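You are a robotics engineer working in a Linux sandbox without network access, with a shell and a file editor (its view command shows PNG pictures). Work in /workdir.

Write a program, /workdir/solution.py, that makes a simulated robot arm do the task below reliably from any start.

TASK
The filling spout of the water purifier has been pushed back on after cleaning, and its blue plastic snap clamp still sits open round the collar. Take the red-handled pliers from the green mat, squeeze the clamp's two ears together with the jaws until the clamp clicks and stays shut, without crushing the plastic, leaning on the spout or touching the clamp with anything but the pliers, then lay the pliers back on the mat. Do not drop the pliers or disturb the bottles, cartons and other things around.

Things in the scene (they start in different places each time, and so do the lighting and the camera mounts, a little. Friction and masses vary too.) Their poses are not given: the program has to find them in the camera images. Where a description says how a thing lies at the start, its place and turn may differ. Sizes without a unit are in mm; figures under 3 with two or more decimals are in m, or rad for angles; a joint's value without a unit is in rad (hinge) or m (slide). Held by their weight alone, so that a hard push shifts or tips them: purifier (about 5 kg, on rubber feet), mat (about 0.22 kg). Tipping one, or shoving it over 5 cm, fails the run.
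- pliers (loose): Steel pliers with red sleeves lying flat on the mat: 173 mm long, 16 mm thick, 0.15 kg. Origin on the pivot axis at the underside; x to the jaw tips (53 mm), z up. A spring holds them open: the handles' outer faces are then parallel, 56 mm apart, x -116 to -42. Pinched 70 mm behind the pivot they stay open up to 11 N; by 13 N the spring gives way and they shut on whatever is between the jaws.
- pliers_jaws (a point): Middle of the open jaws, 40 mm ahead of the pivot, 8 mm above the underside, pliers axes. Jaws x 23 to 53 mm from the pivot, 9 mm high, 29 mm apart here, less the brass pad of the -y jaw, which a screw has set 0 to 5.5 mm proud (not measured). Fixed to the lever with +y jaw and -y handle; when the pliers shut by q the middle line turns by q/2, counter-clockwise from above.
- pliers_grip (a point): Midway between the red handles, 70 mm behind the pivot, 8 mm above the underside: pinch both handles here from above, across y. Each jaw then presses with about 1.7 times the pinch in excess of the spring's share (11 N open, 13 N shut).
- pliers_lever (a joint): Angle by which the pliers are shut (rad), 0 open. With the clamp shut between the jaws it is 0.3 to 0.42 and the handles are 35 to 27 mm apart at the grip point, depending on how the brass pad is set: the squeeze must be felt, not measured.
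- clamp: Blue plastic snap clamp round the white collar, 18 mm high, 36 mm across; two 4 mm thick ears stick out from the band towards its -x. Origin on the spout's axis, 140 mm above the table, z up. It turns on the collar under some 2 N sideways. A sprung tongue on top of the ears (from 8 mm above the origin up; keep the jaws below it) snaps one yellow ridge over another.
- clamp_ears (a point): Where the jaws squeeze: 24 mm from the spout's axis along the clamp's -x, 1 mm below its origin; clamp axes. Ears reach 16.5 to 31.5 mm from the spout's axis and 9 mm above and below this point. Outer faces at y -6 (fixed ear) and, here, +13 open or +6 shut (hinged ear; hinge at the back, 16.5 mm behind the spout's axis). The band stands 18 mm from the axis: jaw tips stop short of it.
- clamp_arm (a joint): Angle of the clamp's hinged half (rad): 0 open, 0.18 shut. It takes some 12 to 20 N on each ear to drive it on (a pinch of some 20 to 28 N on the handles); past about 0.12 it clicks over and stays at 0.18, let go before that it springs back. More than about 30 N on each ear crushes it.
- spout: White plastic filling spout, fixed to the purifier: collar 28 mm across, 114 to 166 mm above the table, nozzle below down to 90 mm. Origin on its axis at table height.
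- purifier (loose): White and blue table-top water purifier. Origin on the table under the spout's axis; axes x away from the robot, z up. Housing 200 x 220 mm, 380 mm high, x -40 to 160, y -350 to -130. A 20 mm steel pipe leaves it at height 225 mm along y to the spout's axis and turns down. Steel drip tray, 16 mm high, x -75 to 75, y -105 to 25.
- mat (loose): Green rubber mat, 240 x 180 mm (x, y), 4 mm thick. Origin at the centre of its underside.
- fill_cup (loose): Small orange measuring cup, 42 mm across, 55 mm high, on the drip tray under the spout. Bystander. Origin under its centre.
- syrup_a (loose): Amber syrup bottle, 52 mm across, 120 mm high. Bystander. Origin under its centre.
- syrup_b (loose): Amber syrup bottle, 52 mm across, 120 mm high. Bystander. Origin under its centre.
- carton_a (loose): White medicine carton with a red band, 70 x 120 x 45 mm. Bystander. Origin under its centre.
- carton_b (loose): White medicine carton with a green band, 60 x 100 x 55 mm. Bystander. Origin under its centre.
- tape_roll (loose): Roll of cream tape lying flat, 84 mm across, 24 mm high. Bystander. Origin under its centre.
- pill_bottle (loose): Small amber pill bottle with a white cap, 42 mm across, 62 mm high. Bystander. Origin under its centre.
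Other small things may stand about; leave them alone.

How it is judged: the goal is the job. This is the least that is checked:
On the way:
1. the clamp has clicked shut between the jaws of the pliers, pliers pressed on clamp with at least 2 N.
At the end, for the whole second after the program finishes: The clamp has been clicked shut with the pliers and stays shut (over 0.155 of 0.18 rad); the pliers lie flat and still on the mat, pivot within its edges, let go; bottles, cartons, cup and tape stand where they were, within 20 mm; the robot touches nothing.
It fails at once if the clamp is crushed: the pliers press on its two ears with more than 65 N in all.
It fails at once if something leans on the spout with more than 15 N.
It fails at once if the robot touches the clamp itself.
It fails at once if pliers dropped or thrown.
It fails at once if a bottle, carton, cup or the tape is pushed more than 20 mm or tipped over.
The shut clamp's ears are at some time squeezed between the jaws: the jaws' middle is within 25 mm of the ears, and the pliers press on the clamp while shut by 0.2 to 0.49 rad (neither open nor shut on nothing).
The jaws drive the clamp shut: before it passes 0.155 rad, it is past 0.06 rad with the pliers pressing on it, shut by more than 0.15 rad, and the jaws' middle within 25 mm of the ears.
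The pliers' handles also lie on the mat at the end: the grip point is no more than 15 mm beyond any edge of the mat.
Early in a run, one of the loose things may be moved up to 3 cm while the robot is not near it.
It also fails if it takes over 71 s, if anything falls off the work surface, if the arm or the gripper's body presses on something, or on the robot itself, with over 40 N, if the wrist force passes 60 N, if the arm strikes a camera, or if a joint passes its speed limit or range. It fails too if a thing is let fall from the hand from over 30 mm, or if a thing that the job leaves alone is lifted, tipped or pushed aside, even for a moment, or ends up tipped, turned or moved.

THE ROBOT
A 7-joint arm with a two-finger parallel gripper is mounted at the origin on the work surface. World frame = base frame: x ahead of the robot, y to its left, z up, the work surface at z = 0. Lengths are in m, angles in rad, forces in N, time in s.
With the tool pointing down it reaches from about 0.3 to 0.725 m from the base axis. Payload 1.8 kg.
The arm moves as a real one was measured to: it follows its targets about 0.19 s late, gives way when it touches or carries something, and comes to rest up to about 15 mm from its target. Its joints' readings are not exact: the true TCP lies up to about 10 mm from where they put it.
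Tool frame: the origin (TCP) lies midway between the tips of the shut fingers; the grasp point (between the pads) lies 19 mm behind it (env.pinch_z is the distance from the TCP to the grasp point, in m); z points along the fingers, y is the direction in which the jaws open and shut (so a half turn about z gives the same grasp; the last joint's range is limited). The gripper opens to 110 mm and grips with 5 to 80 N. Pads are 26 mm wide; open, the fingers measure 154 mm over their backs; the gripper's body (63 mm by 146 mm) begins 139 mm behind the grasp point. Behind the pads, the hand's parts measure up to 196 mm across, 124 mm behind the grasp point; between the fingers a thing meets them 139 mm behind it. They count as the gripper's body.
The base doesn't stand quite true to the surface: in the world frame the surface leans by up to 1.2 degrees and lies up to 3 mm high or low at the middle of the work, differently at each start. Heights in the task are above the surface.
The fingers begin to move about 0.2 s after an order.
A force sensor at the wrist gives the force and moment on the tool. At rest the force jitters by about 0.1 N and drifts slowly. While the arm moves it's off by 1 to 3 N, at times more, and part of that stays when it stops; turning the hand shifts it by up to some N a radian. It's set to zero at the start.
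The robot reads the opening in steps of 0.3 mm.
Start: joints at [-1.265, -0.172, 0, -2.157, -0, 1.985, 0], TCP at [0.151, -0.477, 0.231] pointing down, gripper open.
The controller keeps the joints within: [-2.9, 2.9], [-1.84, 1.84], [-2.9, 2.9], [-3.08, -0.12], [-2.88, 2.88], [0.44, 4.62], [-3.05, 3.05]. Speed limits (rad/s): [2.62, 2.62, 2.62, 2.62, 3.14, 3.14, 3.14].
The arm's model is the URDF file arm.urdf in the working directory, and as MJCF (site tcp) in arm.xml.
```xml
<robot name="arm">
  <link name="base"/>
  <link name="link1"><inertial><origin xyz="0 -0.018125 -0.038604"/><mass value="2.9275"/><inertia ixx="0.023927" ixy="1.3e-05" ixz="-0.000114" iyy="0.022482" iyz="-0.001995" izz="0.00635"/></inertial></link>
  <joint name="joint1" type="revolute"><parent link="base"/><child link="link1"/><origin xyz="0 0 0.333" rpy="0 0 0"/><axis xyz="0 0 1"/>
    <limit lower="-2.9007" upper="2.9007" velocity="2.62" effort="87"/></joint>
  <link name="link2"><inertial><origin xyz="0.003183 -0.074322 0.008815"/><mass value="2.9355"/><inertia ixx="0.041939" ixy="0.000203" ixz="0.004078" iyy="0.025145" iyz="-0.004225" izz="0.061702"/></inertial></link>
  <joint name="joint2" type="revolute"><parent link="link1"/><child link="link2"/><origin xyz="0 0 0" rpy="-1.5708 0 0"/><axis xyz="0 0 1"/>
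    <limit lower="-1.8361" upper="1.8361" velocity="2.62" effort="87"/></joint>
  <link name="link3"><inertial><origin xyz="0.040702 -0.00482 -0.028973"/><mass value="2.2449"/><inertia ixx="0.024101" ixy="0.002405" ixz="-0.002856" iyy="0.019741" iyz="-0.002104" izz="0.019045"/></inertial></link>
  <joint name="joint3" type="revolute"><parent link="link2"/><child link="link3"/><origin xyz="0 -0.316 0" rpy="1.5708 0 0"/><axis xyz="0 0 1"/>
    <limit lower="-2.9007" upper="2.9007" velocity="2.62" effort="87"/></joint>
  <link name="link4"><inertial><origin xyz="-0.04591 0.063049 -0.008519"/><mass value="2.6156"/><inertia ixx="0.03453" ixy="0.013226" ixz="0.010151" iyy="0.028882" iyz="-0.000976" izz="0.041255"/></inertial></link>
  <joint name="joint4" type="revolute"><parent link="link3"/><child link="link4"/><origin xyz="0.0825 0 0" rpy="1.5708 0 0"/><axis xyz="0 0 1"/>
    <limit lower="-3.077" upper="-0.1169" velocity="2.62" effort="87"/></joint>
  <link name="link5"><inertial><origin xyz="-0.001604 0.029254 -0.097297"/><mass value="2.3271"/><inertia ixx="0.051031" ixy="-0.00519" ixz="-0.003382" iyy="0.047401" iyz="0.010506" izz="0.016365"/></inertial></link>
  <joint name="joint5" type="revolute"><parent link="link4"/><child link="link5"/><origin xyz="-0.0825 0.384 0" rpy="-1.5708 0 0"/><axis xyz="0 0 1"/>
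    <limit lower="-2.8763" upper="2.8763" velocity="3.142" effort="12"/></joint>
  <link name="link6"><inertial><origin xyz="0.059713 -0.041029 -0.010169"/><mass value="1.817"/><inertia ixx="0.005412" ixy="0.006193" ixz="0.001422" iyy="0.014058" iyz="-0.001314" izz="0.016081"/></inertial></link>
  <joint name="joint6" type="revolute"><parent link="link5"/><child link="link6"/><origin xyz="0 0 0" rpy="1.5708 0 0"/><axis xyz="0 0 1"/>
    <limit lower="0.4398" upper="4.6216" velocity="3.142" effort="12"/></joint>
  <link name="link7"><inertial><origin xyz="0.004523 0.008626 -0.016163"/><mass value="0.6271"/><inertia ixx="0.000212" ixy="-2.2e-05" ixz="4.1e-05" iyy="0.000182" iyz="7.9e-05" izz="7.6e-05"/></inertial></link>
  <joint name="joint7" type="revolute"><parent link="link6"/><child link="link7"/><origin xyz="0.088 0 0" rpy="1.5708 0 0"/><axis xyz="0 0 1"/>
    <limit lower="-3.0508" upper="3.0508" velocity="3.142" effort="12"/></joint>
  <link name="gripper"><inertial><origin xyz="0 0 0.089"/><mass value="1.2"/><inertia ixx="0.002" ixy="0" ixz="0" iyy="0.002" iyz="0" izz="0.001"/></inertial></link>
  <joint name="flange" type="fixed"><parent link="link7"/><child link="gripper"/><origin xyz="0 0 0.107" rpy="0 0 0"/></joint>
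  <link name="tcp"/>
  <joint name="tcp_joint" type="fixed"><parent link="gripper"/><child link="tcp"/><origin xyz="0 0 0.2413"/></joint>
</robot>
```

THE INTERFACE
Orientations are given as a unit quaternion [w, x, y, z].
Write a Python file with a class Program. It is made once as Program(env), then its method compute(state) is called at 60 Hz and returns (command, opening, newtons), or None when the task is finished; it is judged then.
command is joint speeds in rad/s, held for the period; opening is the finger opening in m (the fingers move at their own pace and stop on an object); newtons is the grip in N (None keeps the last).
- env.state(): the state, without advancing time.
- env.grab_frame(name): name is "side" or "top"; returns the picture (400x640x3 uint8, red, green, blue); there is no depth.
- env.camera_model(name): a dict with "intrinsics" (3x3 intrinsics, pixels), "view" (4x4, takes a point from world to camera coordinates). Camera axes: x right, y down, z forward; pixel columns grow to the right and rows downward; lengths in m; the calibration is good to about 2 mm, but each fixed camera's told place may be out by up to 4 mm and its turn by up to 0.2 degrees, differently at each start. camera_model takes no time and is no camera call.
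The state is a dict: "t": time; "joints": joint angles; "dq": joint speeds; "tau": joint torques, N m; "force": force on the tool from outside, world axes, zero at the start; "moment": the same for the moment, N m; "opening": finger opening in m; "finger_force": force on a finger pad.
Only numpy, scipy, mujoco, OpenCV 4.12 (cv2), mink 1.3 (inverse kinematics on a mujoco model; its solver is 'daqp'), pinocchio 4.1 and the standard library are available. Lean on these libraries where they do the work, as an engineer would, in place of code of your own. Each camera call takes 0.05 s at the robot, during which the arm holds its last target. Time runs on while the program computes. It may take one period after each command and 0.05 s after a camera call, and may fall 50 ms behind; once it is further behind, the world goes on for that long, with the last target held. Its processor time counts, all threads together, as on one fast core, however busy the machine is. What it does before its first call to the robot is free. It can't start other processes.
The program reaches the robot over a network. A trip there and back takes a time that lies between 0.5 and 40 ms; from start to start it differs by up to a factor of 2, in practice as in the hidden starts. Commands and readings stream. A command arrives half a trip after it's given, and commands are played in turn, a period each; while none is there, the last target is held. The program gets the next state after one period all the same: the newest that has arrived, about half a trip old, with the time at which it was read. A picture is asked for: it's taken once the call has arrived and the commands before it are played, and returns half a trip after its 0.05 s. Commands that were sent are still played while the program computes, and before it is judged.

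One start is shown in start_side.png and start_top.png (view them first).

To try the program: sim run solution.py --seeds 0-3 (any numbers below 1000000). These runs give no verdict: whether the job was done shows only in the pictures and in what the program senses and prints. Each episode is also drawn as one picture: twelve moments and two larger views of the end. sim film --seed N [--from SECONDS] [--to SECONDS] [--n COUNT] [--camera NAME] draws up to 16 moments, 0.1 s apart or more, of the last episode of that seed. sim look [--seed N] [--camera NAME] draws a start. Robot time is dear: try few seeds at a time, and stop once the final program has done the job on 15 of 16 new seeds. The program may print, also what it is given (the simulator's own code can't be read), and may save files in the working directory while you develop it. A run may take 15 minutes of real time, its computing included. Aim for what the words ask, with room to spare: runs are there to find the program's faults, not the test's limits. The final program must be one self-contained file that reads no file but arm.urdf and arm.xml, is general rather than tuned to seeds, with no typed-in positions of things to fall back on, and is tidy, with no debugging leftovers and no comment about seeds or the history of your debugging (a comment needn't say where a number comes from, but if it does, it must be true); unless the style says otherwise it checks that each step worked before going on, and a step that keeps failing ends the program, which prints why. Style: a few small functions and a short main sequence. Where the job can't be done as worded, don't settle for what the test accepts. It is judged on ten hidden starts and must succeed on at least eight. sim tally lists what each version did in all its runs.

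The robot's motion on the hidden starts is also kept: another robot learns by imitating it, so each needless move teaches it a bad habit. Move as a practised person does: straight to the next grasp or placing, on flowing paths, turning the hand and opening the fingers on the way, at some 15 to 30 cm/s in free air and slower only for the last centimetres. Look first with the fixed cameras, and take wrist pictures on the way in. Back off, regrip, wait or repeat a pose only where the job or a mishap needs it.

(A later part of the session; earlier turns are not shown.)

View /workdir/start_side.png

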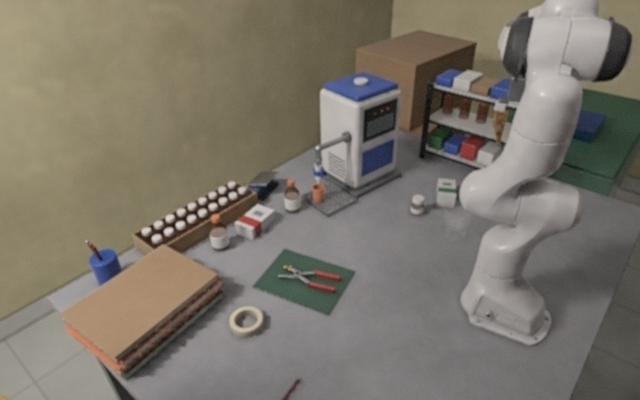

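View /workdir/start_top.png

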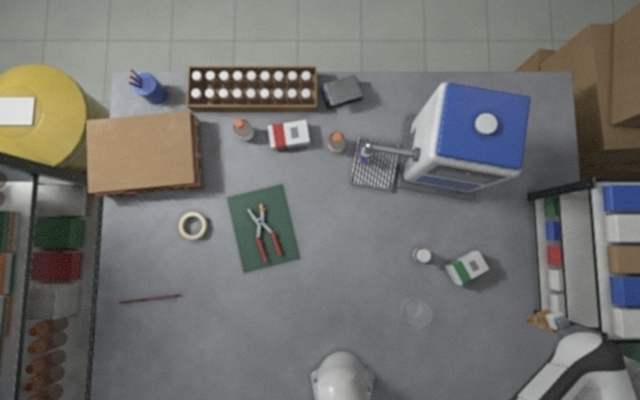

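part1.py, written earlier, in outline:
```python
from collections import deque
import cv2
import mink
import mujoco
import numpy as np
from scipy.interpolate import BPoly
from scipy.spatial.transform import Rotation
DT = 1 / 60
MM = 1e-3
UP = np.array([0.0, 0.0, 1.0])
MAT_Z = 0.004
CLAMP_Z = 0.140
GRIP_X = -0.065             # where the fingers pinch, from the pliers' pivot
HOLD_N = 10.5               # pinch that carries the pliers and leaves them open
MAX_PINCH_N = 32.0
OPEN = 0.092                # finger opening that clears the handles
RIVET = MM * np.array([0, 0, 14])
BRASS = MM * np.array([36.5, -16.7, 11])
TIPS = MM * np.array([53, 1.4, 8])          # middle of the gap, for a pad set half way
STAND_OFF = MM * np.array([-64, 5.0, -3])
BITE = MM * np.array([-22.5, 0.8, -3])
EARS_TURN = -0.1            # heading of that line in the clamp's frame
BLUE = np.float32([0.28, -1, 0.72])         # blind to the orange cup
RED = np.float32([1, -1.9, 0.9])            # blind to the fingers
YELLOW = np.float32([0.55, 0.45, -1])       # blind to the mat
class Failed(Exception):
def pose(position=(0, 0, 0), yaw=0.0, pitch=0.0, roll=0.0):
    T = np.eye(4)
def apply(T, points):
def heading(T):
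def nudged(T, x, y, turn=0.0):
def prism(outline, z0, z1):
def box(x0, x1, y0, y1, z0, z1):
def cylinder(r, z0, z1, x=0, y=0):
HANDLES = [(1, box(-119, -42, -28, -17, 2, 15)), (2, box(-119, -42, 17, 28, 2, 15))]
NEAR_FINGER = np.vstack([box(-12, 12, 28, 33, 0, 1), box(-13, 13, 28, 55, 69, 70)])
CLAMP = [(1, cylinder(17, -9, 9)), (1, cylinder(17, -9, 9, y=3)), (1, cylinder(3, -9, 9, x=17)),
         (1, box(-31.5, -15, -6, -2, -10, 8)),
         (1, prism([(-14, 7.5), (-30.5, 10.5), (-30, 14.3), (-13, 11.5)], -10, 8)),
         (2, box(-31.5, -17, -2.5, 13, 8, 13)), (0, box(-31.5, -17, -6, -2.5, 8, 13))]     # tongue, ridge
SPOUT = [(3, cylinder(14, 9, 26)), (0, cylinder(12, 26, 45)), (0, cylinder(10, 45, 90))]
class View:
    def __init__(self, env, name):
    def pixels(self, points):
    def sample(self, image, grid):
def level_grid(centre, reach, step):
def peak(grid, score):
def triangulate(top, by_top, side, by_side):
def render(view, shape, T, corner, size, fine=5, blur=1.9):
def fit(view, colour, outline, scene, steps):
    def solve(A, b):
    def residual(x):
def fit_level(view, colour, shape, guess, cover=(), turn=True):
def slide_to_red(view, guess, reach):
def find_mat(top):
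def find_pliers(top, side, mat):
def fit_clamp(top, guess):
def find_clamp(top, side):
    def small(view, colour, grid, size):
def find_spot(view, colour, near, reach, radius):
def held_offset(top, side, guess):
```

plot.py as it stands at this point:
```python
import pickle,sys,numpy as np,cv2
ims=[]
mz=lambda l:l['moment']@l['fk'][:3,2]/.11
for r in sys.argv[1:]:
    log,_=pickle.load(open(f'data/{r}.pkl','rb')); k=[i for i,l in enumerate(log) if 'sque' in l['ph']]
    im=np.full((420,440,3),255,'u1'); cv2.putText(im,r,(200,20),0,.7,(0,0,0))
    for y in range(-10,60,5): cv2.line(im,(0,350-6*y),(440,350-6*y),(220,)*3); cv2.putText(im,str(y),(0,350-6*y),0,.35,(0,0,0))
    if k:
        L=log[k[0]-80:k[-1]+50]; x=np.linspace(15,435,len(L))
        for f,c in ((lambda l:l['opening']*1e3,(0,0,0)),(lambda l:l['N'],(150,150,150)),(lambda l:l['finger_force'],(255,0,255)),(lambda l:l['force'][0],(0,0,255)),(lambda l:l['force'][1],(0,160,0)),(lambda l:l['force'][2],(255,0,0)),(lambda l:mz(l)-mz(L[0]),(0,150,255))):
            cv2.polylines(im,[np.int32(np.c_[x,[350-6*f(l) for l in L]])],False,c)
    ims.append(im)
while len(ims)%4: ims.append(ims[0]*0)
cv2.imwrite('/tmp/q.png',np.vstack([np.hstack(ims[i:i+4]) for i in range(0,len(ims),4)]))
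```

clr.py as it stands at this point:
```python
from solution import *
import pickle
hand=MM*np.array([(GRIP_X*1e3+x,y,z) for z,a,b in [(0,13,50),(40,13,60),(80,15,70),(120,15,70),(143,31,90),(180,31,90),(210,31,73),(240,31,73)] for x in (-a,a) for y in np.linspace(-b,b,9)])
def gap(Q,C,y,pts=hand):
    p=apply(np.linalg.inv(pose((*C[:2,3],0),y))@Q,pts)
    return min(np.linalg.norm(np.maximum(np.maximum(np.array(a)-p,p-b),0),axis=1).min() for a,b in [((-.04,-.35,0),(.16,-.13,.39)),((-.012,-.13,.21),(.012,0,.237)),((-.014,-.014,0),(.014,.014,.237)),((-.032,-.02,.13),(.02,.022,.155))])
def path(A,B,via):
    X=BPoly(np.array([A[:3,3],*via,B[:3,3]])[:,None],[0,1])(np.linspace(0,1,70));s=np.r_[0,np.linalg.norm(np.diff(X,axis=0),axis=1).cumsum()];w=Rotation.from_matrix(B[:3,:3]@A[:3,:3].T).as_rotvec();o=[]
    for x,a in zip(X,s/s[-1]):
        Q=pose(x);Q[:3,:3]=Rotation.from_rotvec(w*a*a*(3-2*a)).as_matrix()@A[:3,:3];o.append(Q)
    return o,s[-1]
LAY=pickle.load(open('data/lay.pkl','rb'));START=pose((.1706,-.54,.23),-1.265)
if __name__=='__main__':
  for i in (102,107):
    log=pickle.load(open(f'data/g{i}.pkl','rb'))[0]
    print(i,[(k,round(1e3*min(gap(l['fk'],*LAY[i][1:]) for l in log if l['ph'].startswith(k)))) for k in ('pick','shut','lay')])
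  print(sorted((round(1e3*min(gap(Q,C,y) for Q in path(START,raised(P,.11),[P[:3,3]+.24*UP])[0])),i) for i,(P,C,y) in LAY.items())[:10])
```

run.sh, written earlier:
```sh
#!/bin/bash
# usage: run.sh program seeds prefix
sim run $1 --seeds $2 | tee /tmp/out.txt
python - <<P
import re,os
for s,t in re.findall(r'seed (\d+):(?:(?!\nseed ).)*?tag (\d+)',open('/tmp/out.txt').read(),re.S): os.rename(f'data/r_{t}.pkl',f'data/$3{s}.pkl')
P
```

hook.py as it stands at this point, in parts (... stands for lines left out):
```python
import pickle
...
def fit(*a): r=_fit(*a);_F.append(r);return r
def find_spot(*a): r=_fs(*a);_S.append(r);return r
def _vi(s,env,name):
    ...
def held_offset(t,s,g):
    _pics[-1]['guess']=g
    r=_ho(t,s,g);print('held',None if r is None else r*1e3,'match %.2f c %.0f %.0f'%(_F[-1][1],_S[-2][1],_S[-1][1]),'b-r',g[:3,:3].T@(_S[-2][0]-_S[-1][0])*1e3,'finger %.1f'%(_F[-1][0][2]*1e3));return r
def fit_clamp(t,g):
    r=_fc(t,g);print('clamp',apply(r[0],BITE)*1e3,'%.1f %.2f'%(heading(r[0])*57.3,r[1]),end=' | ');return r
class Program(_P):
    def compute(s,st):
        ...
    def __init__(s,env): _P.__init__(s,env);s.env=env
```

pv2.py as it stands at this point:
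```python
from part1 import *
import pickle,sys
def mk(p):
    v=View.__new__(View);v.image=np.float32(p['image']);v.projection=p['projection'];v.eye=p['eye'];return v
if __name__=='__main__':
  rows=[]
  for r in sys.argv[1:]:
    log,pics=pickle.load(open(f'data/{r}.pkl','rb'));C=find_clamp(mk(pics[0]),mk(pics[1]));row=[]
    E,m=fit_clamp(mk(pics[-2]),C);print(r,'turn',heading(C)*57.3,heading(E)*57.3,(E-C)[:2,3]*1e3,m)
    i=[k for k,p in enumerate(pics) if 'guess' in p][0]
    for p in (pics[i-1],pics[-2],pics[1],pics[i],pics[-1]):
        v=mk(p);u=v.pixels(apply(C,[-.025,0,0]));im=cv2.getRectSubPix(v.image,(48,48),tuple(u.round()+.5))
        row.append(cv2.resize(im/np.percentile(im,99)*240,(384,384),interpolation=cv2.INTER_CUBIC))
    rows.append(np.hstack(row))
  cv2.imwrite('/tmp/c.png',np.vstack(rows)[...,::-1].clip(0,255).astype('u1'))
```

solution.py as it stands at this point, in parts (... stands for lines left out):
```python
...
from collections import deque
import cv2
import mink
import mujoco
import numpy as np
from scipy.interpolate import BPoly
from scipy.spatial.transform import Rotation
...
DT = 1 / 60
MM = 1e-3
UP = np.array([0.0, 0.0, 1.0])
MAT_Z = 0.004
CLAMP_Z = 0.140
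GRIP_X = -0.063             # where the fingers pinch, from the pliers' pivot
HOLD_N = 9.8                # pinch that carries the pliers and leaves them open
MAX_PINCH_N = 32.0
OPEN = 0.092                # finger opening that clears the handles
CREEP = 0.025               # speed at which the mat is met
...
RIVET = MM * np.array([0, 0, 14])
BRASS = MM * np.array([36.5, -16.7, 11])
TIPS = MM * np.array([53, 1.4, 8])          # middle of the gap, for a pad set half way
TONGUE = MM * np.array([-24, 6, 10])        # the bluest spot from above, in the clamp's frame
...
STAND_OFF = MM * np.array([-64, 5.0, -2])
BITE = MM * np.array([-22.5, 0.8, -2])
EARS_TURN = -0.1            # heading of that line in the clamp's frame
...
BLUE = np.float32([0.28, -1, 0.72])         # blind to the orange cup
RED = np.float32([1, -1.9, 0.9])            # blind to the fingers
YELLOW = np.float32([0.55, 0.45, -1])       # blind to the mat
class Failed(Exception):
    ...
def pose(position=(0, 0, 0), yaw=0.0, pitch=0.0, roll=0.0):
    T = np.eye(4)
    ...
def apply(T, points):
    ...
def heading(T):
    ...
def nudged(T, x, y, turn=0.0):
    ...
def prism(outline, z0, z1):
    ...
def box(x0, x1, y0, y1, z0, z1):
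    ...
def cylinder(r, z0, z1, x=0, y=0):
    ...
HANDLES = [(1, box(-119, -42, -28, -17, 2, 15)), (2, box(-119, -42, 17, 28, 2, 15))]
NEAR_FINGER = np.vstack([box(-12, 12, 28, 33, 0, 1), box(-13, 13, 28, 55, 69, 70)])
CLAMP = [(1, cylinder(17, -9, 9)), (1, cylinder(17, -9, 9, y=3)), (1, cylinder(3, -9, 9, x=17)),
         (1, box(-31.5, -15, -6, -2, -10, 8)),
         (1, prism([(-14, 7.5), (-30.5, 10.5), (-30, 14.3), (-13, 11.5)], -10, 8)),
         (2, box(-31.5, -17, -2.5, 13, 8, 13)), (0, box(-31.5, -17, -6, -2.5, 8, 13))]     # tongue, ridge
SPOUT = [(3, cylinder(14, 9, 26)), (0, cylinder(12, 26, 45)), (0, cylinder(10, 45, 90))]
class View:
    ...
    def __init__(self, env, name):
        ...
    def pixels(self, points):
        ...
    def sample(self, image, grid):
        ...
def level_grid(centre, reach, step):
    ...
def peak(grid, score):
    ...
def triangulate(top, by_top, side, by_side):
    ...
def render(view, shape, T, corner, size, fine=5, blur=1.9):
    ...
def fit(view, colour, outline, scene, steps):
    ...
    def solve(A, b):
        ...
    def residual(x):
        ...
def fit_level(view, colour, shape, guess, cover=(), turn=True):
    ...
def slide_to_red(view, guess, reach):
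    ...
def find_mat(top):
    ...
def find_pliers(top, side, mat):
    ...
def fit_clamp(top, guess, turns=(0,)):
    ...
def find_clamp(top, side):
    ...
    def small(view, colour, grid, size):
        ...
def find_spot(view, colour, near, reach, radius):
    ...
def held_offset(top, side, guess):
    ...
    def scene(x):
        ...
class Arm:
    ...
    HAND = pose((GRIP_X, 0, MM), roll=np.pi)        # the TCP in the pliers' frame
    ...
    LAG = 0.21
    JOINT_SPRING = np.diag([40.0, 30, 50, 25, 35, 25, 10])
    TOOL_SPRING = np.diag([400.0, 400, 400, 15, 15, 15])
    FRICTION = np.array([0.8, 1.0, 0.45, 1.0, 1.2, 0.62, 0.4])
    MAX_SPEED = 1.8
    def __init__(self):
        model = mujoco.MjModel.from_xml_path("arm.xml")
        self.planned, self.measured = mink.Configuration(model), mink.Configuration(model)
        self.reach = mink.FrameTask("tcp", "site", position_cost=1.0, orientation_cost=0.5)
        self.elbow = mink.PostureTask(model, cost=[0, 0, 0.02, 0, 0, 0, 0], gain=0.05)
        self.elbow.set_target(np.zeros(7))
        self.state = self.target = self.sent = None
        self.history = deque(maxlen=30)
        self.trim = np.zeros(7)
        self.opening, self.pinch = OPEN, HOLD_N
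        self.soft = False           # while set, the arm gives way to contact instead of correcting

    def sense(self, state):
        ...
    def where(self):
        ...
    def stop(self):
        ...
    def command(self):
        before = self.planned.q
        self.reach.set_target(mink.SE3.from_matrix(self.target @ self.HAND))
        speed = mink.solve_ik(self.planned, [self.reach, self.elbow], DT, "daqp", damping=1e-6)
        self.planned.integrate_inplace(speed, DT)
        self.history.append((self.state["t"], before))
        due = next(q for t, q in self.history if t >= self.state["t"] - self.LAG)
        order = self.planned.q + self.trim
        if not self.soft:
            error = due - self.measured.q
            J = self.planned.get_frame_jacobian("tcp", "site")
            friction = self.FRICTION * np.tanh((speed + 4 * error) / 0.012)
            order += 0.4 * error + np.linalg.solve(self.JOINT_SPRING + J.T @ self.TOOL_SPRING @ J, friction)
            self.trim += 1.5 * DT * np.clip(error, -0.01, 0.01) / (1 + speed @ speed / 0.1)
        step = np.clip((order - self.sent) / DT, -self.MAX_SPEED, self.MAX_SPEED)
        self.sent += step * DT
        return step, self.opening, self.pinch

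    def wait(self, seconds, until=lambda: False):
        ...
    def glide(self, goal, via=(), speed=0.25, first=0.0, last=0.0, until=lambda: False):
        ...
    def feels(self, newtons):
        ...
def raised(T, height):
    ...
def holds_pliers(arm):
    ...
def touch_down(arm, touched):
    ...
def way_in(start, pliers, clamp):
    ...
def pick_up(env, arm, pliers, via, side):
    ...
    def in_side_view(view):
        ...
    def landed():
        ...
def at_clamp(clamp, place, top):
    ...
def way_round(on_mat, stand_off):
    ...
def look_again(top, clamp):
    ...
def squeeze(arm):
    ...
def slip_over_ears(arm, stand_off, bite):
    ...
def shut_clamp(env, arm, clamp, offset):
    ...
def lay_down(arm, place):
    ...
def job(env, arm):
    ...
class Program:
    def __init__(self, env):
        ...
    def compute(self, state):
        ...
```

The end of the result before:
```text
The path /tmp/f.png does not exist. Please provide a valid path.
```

```bash
cd /workdir; sed -i 's/def fit_clamp(t,g):/def fit_clamp(*a):/; s/r=_fc(t,g)/r=_fc(*a)/' hook.py; sed -i 's/from part1 import/from solution import/' pv2.py; cat solution.py hook.py > dev.py; for k in 47 61-62; do ./run.sh dev.py $k h | grep -v -e drawn -e tag -e printed; done; python plot.py h47 h61 h62; python chk.py h47 h61 h62
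python - <<'E'
from clr import *
log=pickle.load(open('data/h62.pkl','rb'))[0]
print([(k,round(1e3*min(gap(l['fk'],*LAY[62][1:]) for l in log if l['ph'].startswith(k)))) for k in ('pick','shut','lay')],np.min([l['joints'] for l in log],0).round(2).tolist())
E
cp $(ls -t pics/film_*_62.png | head -1) /tmp/f.png
```

View /tmp/q.png

View /tmp/f.png

```text
seed 47: ran (18.71 s, 0.09 s of it while the program computed)
  peaks (forces smoothed over 0.04 s; joint_speed as a share of its limit): {'wrist_N': 5.89, 'joint_speed': 0.34}
    clamp [586.1  -7.4 138. ] 3.4 0.96 | clamp [586.5  -7.1 131.7] -1.5 0.93 | held [-3.7  3.1 -3.2] match 0.94 c 14 27 b-r [ 35.1 -19.4  -2.8] finger 0.9
    clamp [587.3  -7.6 131.7] 2.9 0.97 | Done: the clamp clicked shut and the pliers are back on the mat.
1 run
seed 61: ran (18.76 s, 0.05 s of it while the program computed)
  peaks (forces smoothed over 0.04 s; joint_speed as a share of its limit): {'wrist_N': 7.16, 'joint_speed': 0.37}
    clamp [665.8 -11.2 138. ] -21.9 0.92 | clamp [666.1 -11.3 137.2] -21.8 0.92 | held [-3.9 -0.6  2.4] match 0.98 c 10 23 b-r [ 37.3 -17.1  -3.2] finger -4.5
    clamp [666.1 -11.2 137.2] -22.4 0.92 | Done: the clamp clicked shut and the pliers are back on the mat.
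seed 62: ran (18.48 s, 0.09 s of it while the program computed)
  peaks (forces smoothed over 0.04 s; joint_speed as a share of its limit): {'wrist_N': 5.95, 'joint_speed': 0.43}
    clamp [452.1  18.5 138. ] 15.1 0.96 | clamp [452.1  18.3 137.5] 15.0 0.96 | held [0.4 9.9 3.6] match 0.95 c 11 28 b-r [ 37.8 -12.7  -3. ] finger -9.9
    clamp [452.1  18.5 137.5] 16.3 0.95 | Done: the clamp clicked shut and the pliers are back on the mat.
2 run
h47 brass dz nan shifted-guess err [0.7 5.6 0.1 3.1] moved [0.1 1. ] [0.2 0. ] end on mat [24.9 -3.3] 0.92 Fz [-1.4 -1.2 -1.3 -1.9] band -3.1 (0.94)
h61 brass dz nan shifted-guess err [0.6 4.8 0.1 8.3] moved [ 0.1 -0.1] [ 0.  -0.2] end on mat [30.5 -8.5] 0.93 Fz [-1.6 -1.4 -1.4 -2.2] band -2.5 (0.95)
h62 brass dz -4.5 shifted-guess err [0.7 7.9 0.1 5.1] moved [-0.1 -0.1] [-0.2  0.1] end on mat [37.4  4.6] 0.93 Fz [ 0.  -0.8 -1.5 -1.4] band -2.9 (0.95)
[('pick', 47), ('shut', 35), ('lay', 40)] [-1.27, -0.97, -0.0, -3.01, -0.0, 1.78, -0.26]
```

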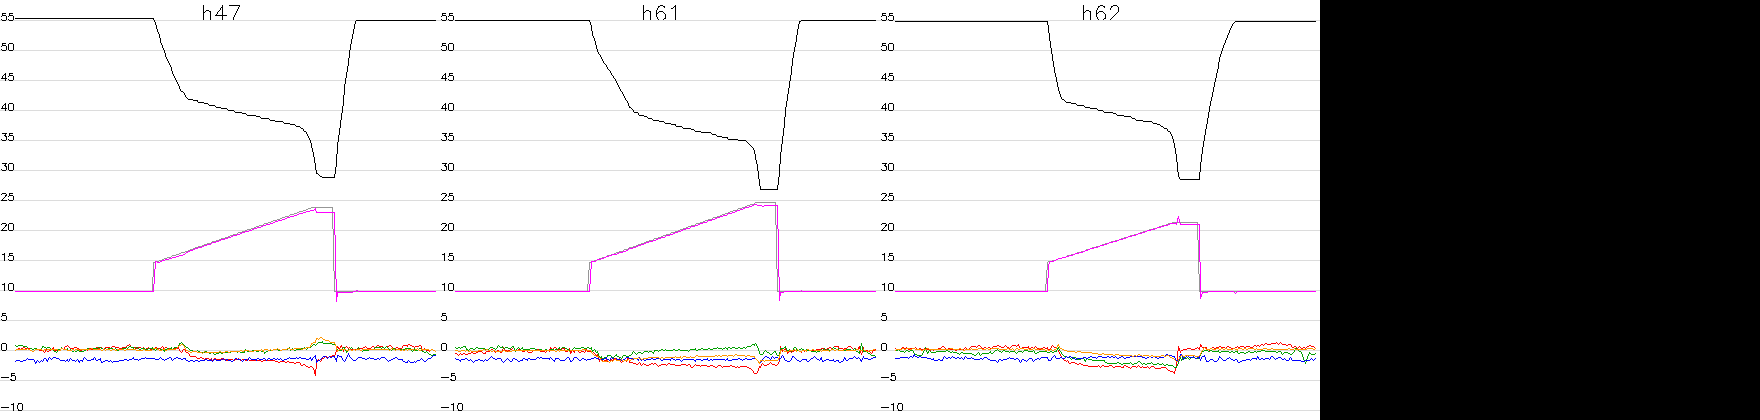

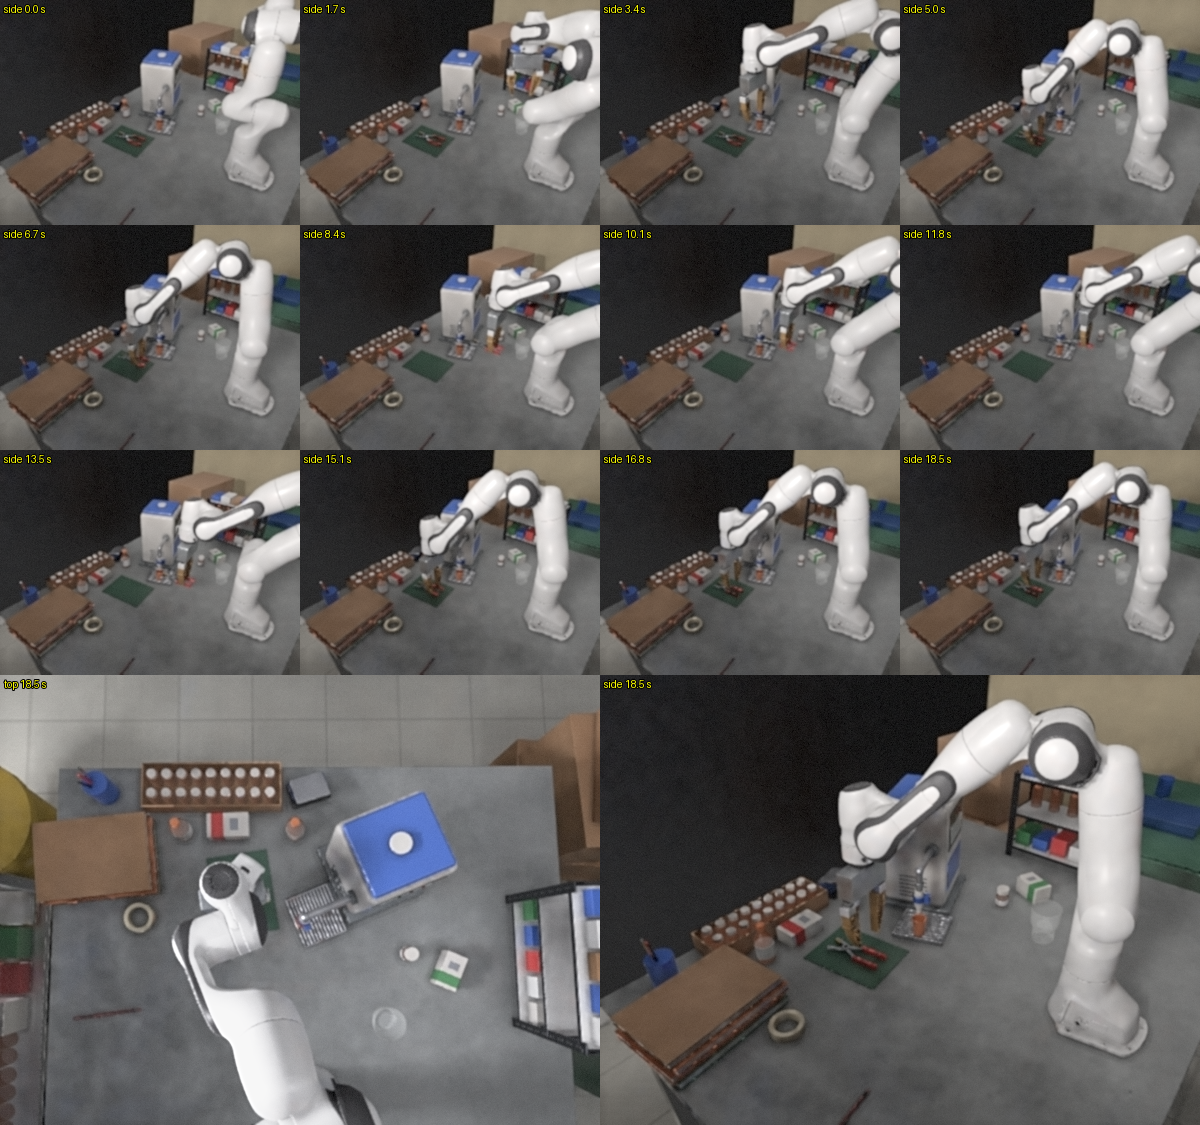

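```bash
cd /workdir; python - <<'E'
s=open('solution.py').read()
if 'self.limits' not in s:
    s=s.replace("        self.elbow.set_target(np.zeros(7))\n","        self.elbow.set_target(np.zeros(7))\n        self.limits = [mink.ConfigurationLimit(model, min_distance_from_limits=0.04)]\n")
    s=s.replace('"daqp", damping=1e-6)','"daqp", damping=1e-6, limits=self.limits)')
open('solution.py','w').write(s)
from solution import *
a=Arm();q=np.array([-1.265,-0.172,0,-2.157,0,1.985,0]);a.sense(dict(t=0,joints=q));g=a.glide(pose((.27,0,.13)));t=0
for _ in g: a.command();t+=DT;a.sense(dict(t=t,joints=a.planned.q))
print(a.planned.q.round(3),a.where()[:3,3].round(3))
E
cat solution.py hook.py > dev.py; ./run.sh dev.py 200-207 k | grep -v -e drawn -e tag -e printed; E=$(for i in $(seq 200 207); do echo k$i; done); python plot.py $E; OMP_NUM_THREADS=1 python chk.py $E
```

View /tmp/q.png

View /tmp/c.png

```text
[-0.812 -1.588  0.78  -3.037  0.784  1.479 -0.738] [0.27 0.   0.13]
seed 200: ran (18.57 s, 0.13 s of it while the program computed)
  peaks (forces smoothed over 0.04 s; joint_speed as a share of its limit): {'wrist_N': 6.4, 'joint_speed': 0.33}
    clamp [ 548.3 -146.9  138. ] 17.0 0.98 | clamp [ 548.7 -146.2  136. ] 17.0 0.98 | held [2.4 3.3 2.9] match 0.94 c 10 16 b-r [ 37.  -17.2  -3. ] finger -9.1
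    clamp [ 549.  -146.4  136. ] 14.8 0.98 | Done: the clamp clicked shut and the pliers are back on the mat.
seed 201: ran (19.51 s, 0.08 s of it while the program computed)
  peaks (forces smoothed over 0.04 s; joint_speed as a share of its limit): {'wrist_N': 7.29, 'joint_speed': 0.41}
    clamp [ 608.8 -209.6  138. ] 20.0 0.98 | clamp [ 609.8 -210.7  132.9] 20.3 0.98 | held [-0.3  7.8 -1. ] match 0.97 c 12 19 b-r [ 37.3 -15.3  -3.1] finger -3.7
    clamp [ 609.8 -210.7  132.9] 19.8 0.98 | Done: the clamp clicked shut and the pliers are back on the mat.
seed 202: ran (19.3 s, 0.18 s of it while the program computed)
  peaks (forces smoothed over 0.04 s; joint_speed as a share of its limit): {'wrist_N': 6.51, 'joint_speed': 0.38}
    clamp [476.1 -62.2 138. ] -4.9 0.97 | clamp [476.8 -62.5 134.8] -4.2 0.96 | held [0.3 4.4 1.2] match 0.94 c 14 21 b-r [ 37.4 -17.   -3.1] finger -4.6
    clamp [476.4 -62.6 134.8] -2.7 0.97 | Done: the clamp clicked shut and the pliers are back on the mat.
seed 203: ran (18.62 s, 0.11 s of it while the program computed)
  peaks (forces smoothed over 0.04 s; joint_speed as a share of its limit): {'wrist_N': 6.17, 'joint_speed': 0.33}
    clamp [595.1 -92.7 138. ] -6.5 0.97 | clamp [593.8 -91.9 145.3] -6.4 0.97 | held [-0.   5.9 -0.6] match 0.96 c 12 20 b-r [ 37.2 -12.4  -3.1] finger -11.2
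    clamp [593.8 -91.8 145.3] -6.6 0.97 | Done: the clamp clicked shut and the pliers are back on the mat.
seed 204: ran (16.57 s, 0.07 s of it while the program computed)
  peaks (forces smoothed over 0.04 s; joint_speed as a share of its limit): {'wrist_N': 7.76, 'joint_speed': 0.42}
    clamp [608.7 -50.8 138. ] 14.7 0.98 | clamp [609.4 -51.3 134.2] 15.7 0.98 | held [-0.3  1.7  1.6] match 0.97 c 14 20 b-r [ 36.5 -16.8  -3. ] finger -1.1
    clamp [609.4 -51.  134.2] 15.2 0.98 | Done: the clamp clicked shut and the pliers are back on the mat.
seed 205: ran (17.63 s, 0.07 s of it while the program computed)
  peaks (forces smoothed over 0.04 s; joint_speed as a share of its limit): {'wrist_N': 7.88, 'joint_speed': 0.31}
    clamp [ 586.5 -143.6  138. ] -7.5 0.96 | clamp [ 586.9 -143.9  135.6] -7.2 0.96 | held [-1.7  1.7 -0.1] match 0.97 c 15 21 b-r [ 34.7 -20.1  -2.7] finger -7.7
    clamp [ 586.9 -144.   135.6] -5.9 0.96 | Done: the clamp clicked shut and the pliers are back on the mat.
seed 206: ran (19.68 s, 0.07 s of it while the program computed)
  peaks (forces smoothed over 0.04 s; joint_speed as a share of its limit): {'wrist_N': 6.32, 'joint_speed': 0.31}
    clamp [608.2 -91.6 138. ] 17.7 0.98 | clamp [607.2 -90.9 141.7] 15.9 0.98 | held [-1.2  7.1  1.7] match 0.96 c 9 15 b-r [ 36.9 -14.8  -3.1] finger -3.4
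    clamp [607.5 -91.1 141.7] 17.7 0.98 | Done: the clamp clicked shut and the pliers are back on the mat.
seed 207: ran (18.98 s, 0.06 s of it while the program computed)
  peaks (forces smoothed over 0.04 s; joint_speed as a share of its limit): {'wrist_N': 7.18, 'joint_speed': 0.33}
    clamp [ 487.5 -136.2  138. ] 3.1 0.98 | clamp [ 487.8 -135.7  141.4] 3.2 0.97 | held [4.2 5.9 1.5] match 0.97 c 11 22 b-r [ 36.9 -14.2  -3. ] finger -6.9
    clamp [ 487.4 -135.7  141.4] 4.1 0.98 | Done: the clamp clicked shut and the pliers are back on the mat.
8 run
k200 brass dz -1.3 shifted-guess err [0.9 8.2 0.1 2.5] moved [-0.2  0.4] [0.5 0. ] end on mat [42.5  2.5] 0.91 Fz [-1.2 -1.4 -1.7 -1.9] band -2.5 (0.98)
k201 brass dz -2.5 shifted-guess err [0.6 6.2 0.1 2. ] moved [-0.5 -0.3] [-0.1  0.1] end on mat [35.   0.5] 0.94 Fz [-1.2 -1.  -1.3 -2.5] band -2.4 (0.97)
k202 brass dz nan shifted-guess err [0.7 8.9 0.1 3. ] moved [0.  0.3] [0.1 0.7] end on mat [34.6  2. ] 0.89 Fz [-1.6 -1.3 -1.4 -1.7] band -2.7 (0.91)
k203 brass dz nan shifted-guess err [0.8 9.5 0.1 2.9] moved [ 0.6 -0.2] [-0.  -0.1] end on mat [30.8 -1.7] 0.89 Fz [-0.9 -1.2 -1.3 -1.6] band -0.5 (0.95)
k204 brass dz -4.7 shifted-guess err [0.7 5.2 0.1 1.7] moved [0.3 0.1] [-0.2  0.3] end on mat [33.7 -5. ] 0.95 Fz [-1.4 -1.4 -1.3 -2. ] band -1.8 (0.97)
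k205 brass dz nan shifted-guess err [0.6 9.5 0.1 4.3] moved [0.1 0.8] [0.1 0.4] end on mat [34.1 -0.6] 0.90 Fz [-1.2 -1.3 -1.4 -2. ] band -2.6 (0.96)
k206 brass dz -0.0 shifted-guess err [0.4 5.  0.1 2.3] moved [0.5 0.3] [0.1 0. ] end on mat [28.7 -5. ] 0.91 Fz [-1.3 -1.3 -1.2 -1.9] band -2.2 (0.96)
k207 brass dz -2.4 shifted-guess err [0.3 4.7 0.1 2.4] moved [-0.1  0.1] [-0.   0.5] end on mat [39.8  2.3] 0.90 Fz [-1.8 -1.8 -1.3 -1.7] band -2.0 (0.96)
```

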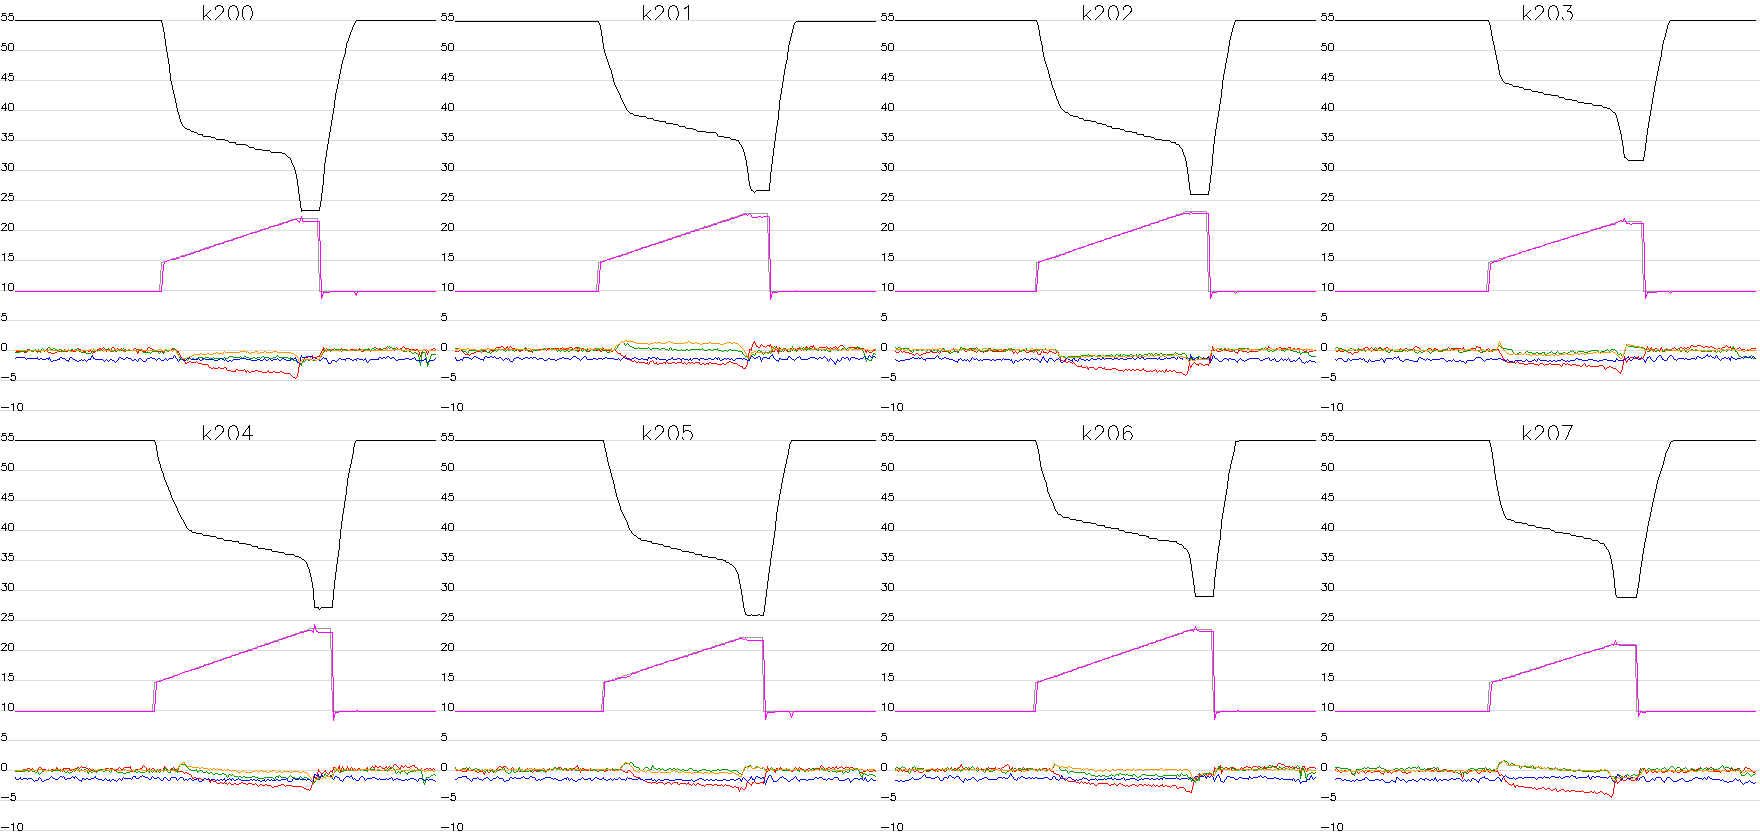

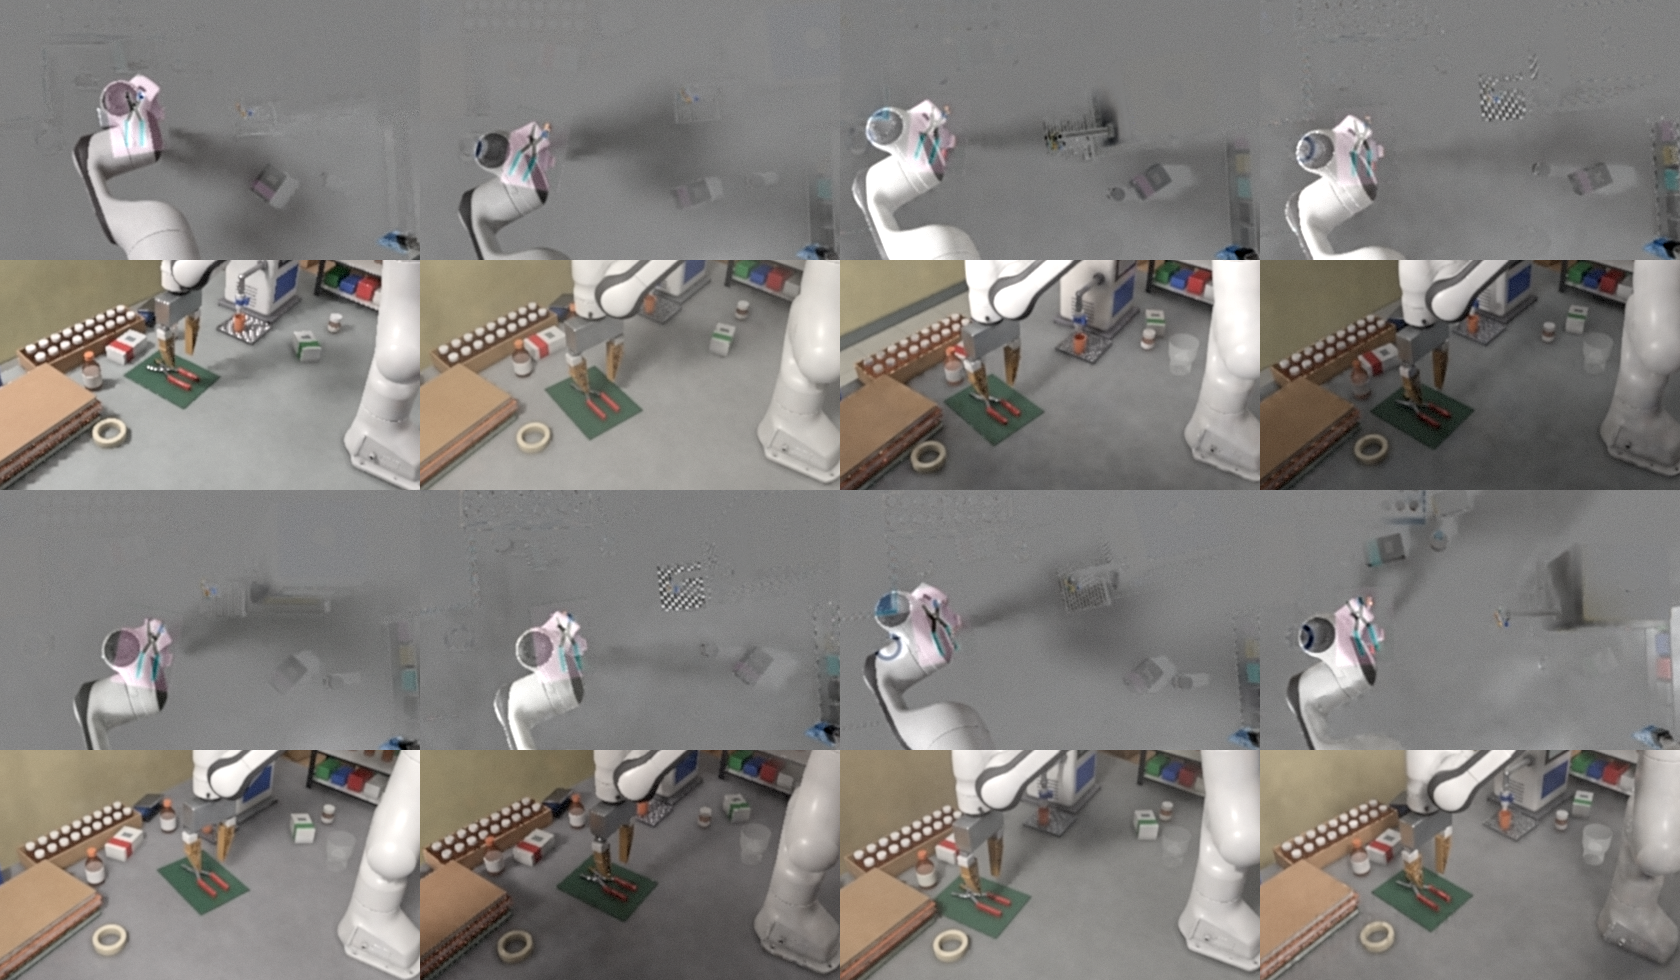

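```bash
cd /workdir; cat solution.py hook.py | cmp - dev.py && echo same; sim run solution.py --seeds 208-215 | grep -v -e drawn -e printed; python - <<'E'
import cv2,glob,numpy as np
ims=[cv2.resize(cv2.imread(sorted(glob.glob(f'pics/film_*_{i}.png'))[-1])[675:],None,fx=.8,fy=.8) for i in range(208,216)]
cv2.imwrite('/tmp/f.png',np.vstack([np.hstack(ims[i:i+2]) for i in range(0,8,2)]))
E
sim tally | tail -30; grep -n -i -E 'seed|pickle|open\(|debug' solution.py; wc -l solution.py
```

View /tmp/f.png

```text
same
seed 208: ran (18.71 s, 0.07 s of it while the program computed)
  peaks (forces smoothed over 0.04 s; joint_speed as a share of its limit): {'wrist_N': 7.07, 'joint_speed': 0.33}
    Done: the clamp clicked shut and the pliers are back on the mat.
seed 209: ran (17.74 s, 0.08 s of it while the program computed)
  peaks (forces smoothed over 0.04 s; joint_speed as a share of its limit): {'wrist_N': 6.31, 'joint_speed': 0.33}
    Done: the clamp clicked shut and the pliers are back on the mat.
seed 210: ran (16.74 s, 0.14 s of it while the program computed)
  peaks (forces smoothed over 0.04 s; joint_speed as a share of its limit): {'wrist_N': 5.57, 'joint_speed': 0.28}
    Done: the clamp clicked shut and the pliers are back on the mat.
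seed 211: ran (18.94 s, 0.14 s of it while the program computed)
  peaks (forces smoothed over 0.04 s; joint_speed as a share of its limit): {'wrist_N': 8.42, 'joint_speed': 0.4}
    Done: the clamp clicked shut and the pliers are back on the mat.
seed 212: ran (16.58 s, 0.17 s of it while the program computed)
  peaks (forces smoothed over 0.04 s; joint_speed as a share of its limit): {'wrist_N': 7.16, 'joint_speed': 0.33}
    Done: the clamp clicked shut and the pliers are back on the mat.
seed 213: ran (18.23 s, 0.1 s of it while the program computed)
  peaks (forces smoothed over 0.04 s; joint_speed as a share of its limit): {'wrist_N': 6.79, 'joint_speed': 0.39}
    Done: the clamp clicked shut and the pliers are back on the mat.
seed 214: ran (18.34 s, 0.07 s of it while the program computed)
  peaks (forces smoothed over 0.04 s; joint_speed as a share of its limit): {'wrist_N': 6.49, 'joint_speed': 0.34}
    Done: the clamp clicked shut and the pliers are back on the mat.
seed 215: ran (18.68 s, 0.07 s of it while the program computed)
  peaks (forces smoothed over 0.04 s; joint_speed as a share of its limit): {'wrist_N': 7.16, 'joint_speed': 0.39}
    Done: the clamp clicked shut and the pliers are back on the mat.
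8 run
versions 1-2: 10 runs
version 3, dev.py: 3 runs, on seeds 1-3; peak wrist force 6 N, highest fall 0 mm, largest shift of a thing to be left alone 0 mm
version 4, grab.py: 16 runs, on seeds 8-23; peak wrist force 0 N, highest fall 0 mm, largest shift of a thing to be left alone 0 mm
version 5, dev.py: 3 runs, on seeds 1-3; peak wrist force 9 N, highest fall 0 mm, largest shift of a thing to be left alone 0 mm
version 6, dev.py: 4 runs, on seeds 0-3; peak wrist force 10 N, highest fall 0 mm, largest shift of a thing to be left alone 0 mm
version 7, dev.py: 8 runs, on seeds 8-15; peak wrist force 8 N, highest fall 0 mm, largest shift of a thing to be left alone 0 mm
version 8, fault.py: 2 runs, on seeds 4-5; peak wrist force 7 N, highest fall 0 mm, largest shift of a thing to be left alone 0 mm
version 9, dev.py: 8 runs, on seeds 100-107; peak wrist force 9 N, highest fall 0 mm, largest shift of a thing to be left alone 0 mm
version 10, grab.py: 40 runs, on seeds 24-63; peak wrist force 0 N, highest fall 0 mm, largest shift of a thing to be left alone 0 mm
version 11, dev.py: 3 runs, on seeds 47,61-62; peak wrist force 0 N, highest fall 0 mm, largest shift of a thing to be left alone 0 mm
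version 12, dev.py: 3 runs, on seeds 47,61-62; peak wrist force 7 N, highest fall 0 mm, largest shift of a thing to be left alone 0 mm
version 13, dev.py: 8 runs, on seeds 200-207; peak wrist force 8 N, highest fall 0 mm, largest shift of a thing to be left alone 0 mm
version 14, solution.py as it stands: 8 runs, on seeds 208-215; peak wrist force 8 N, highest fall 0 mm, largest shift of a thing to be left alone 0 mm
561 solution.py
```

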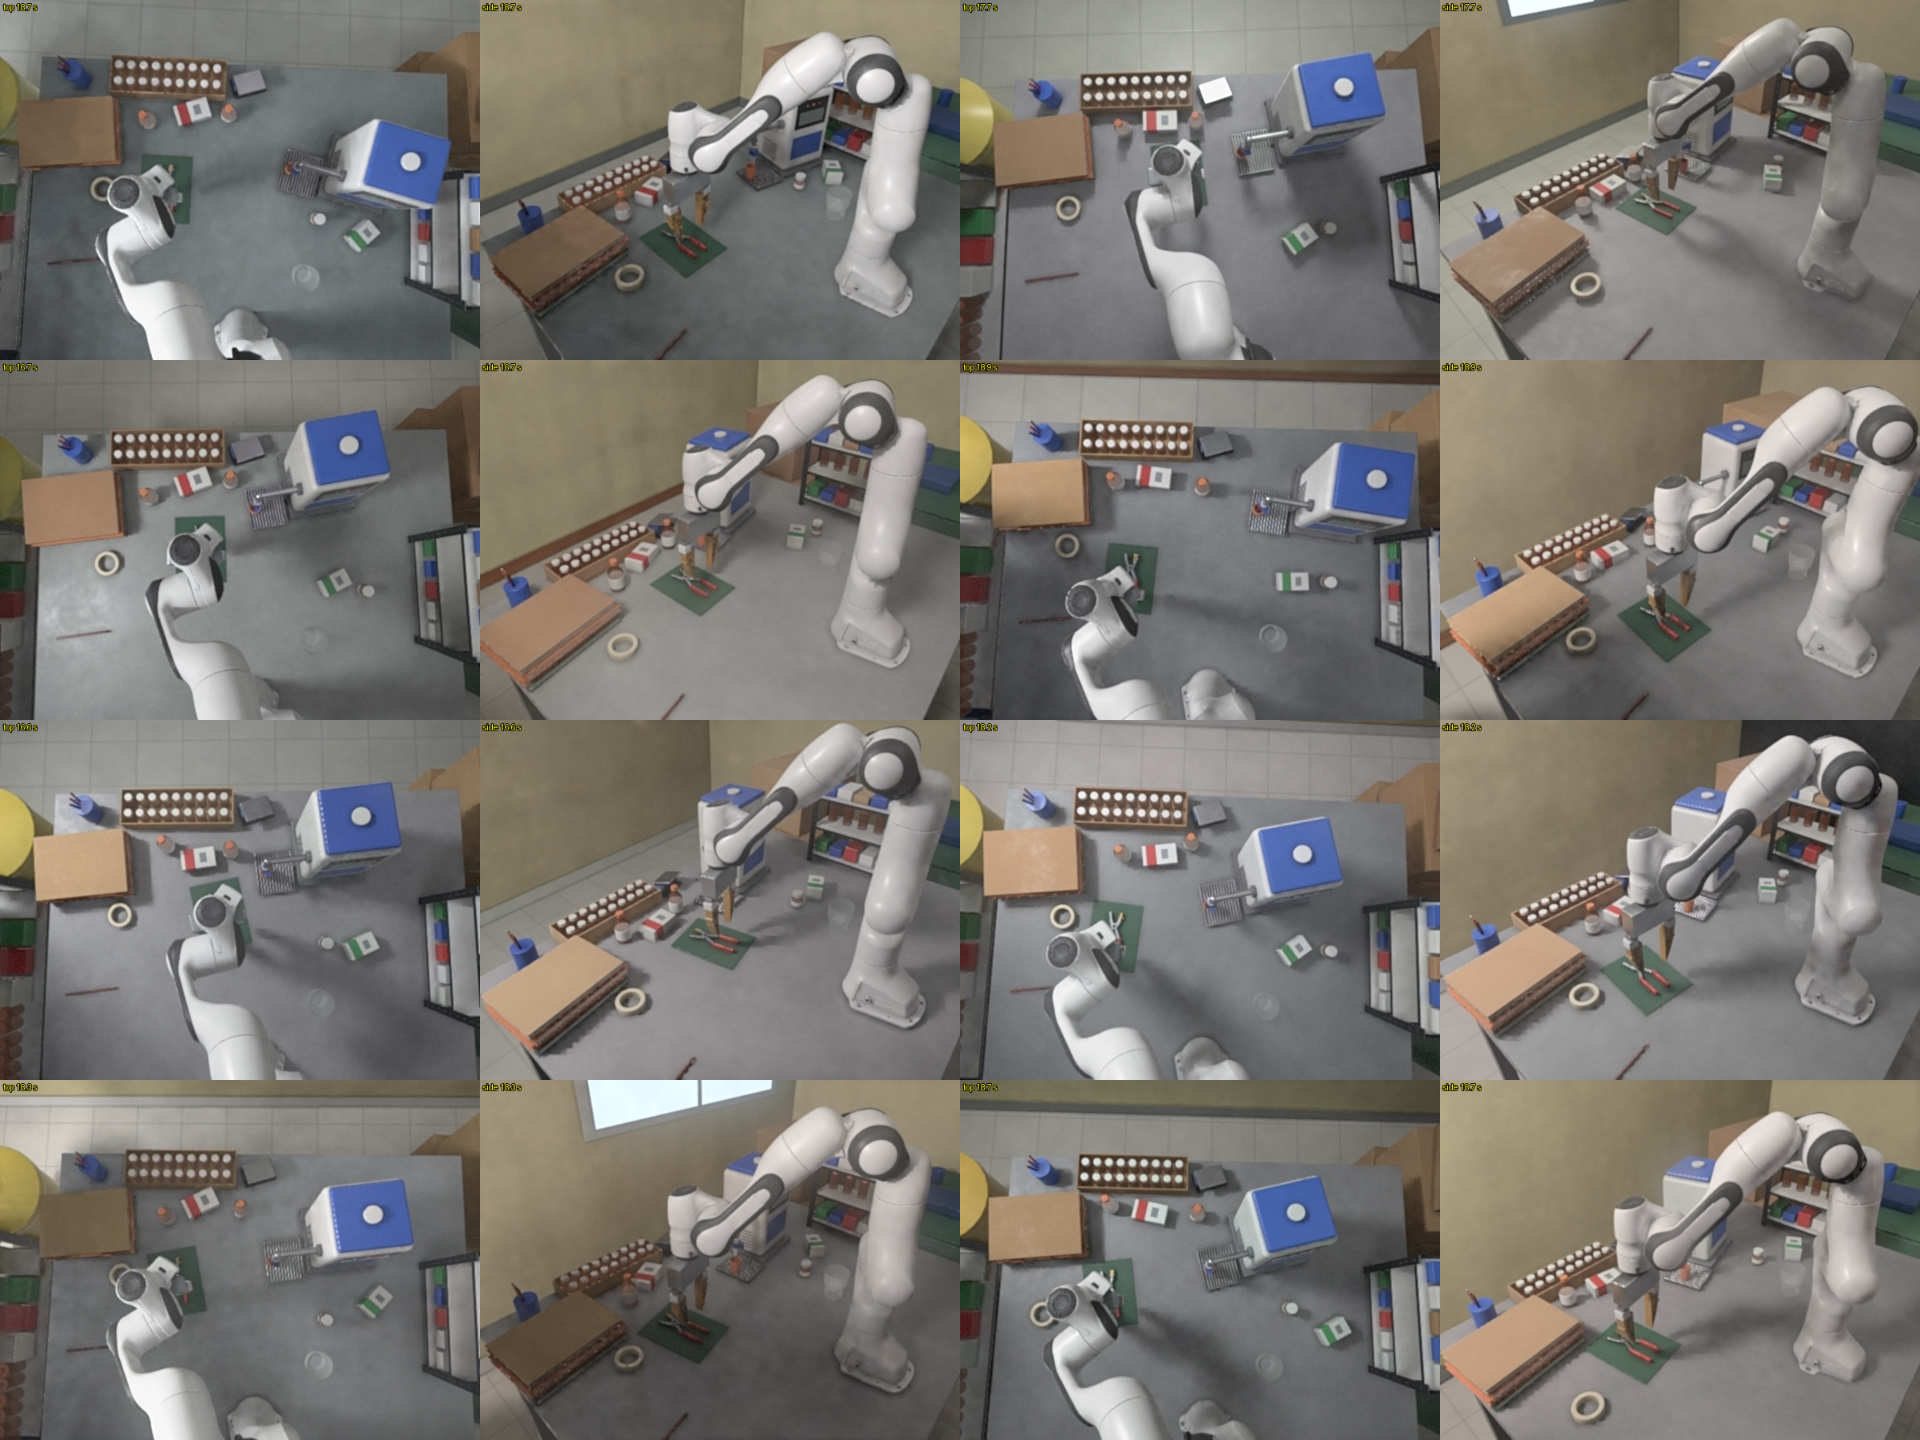

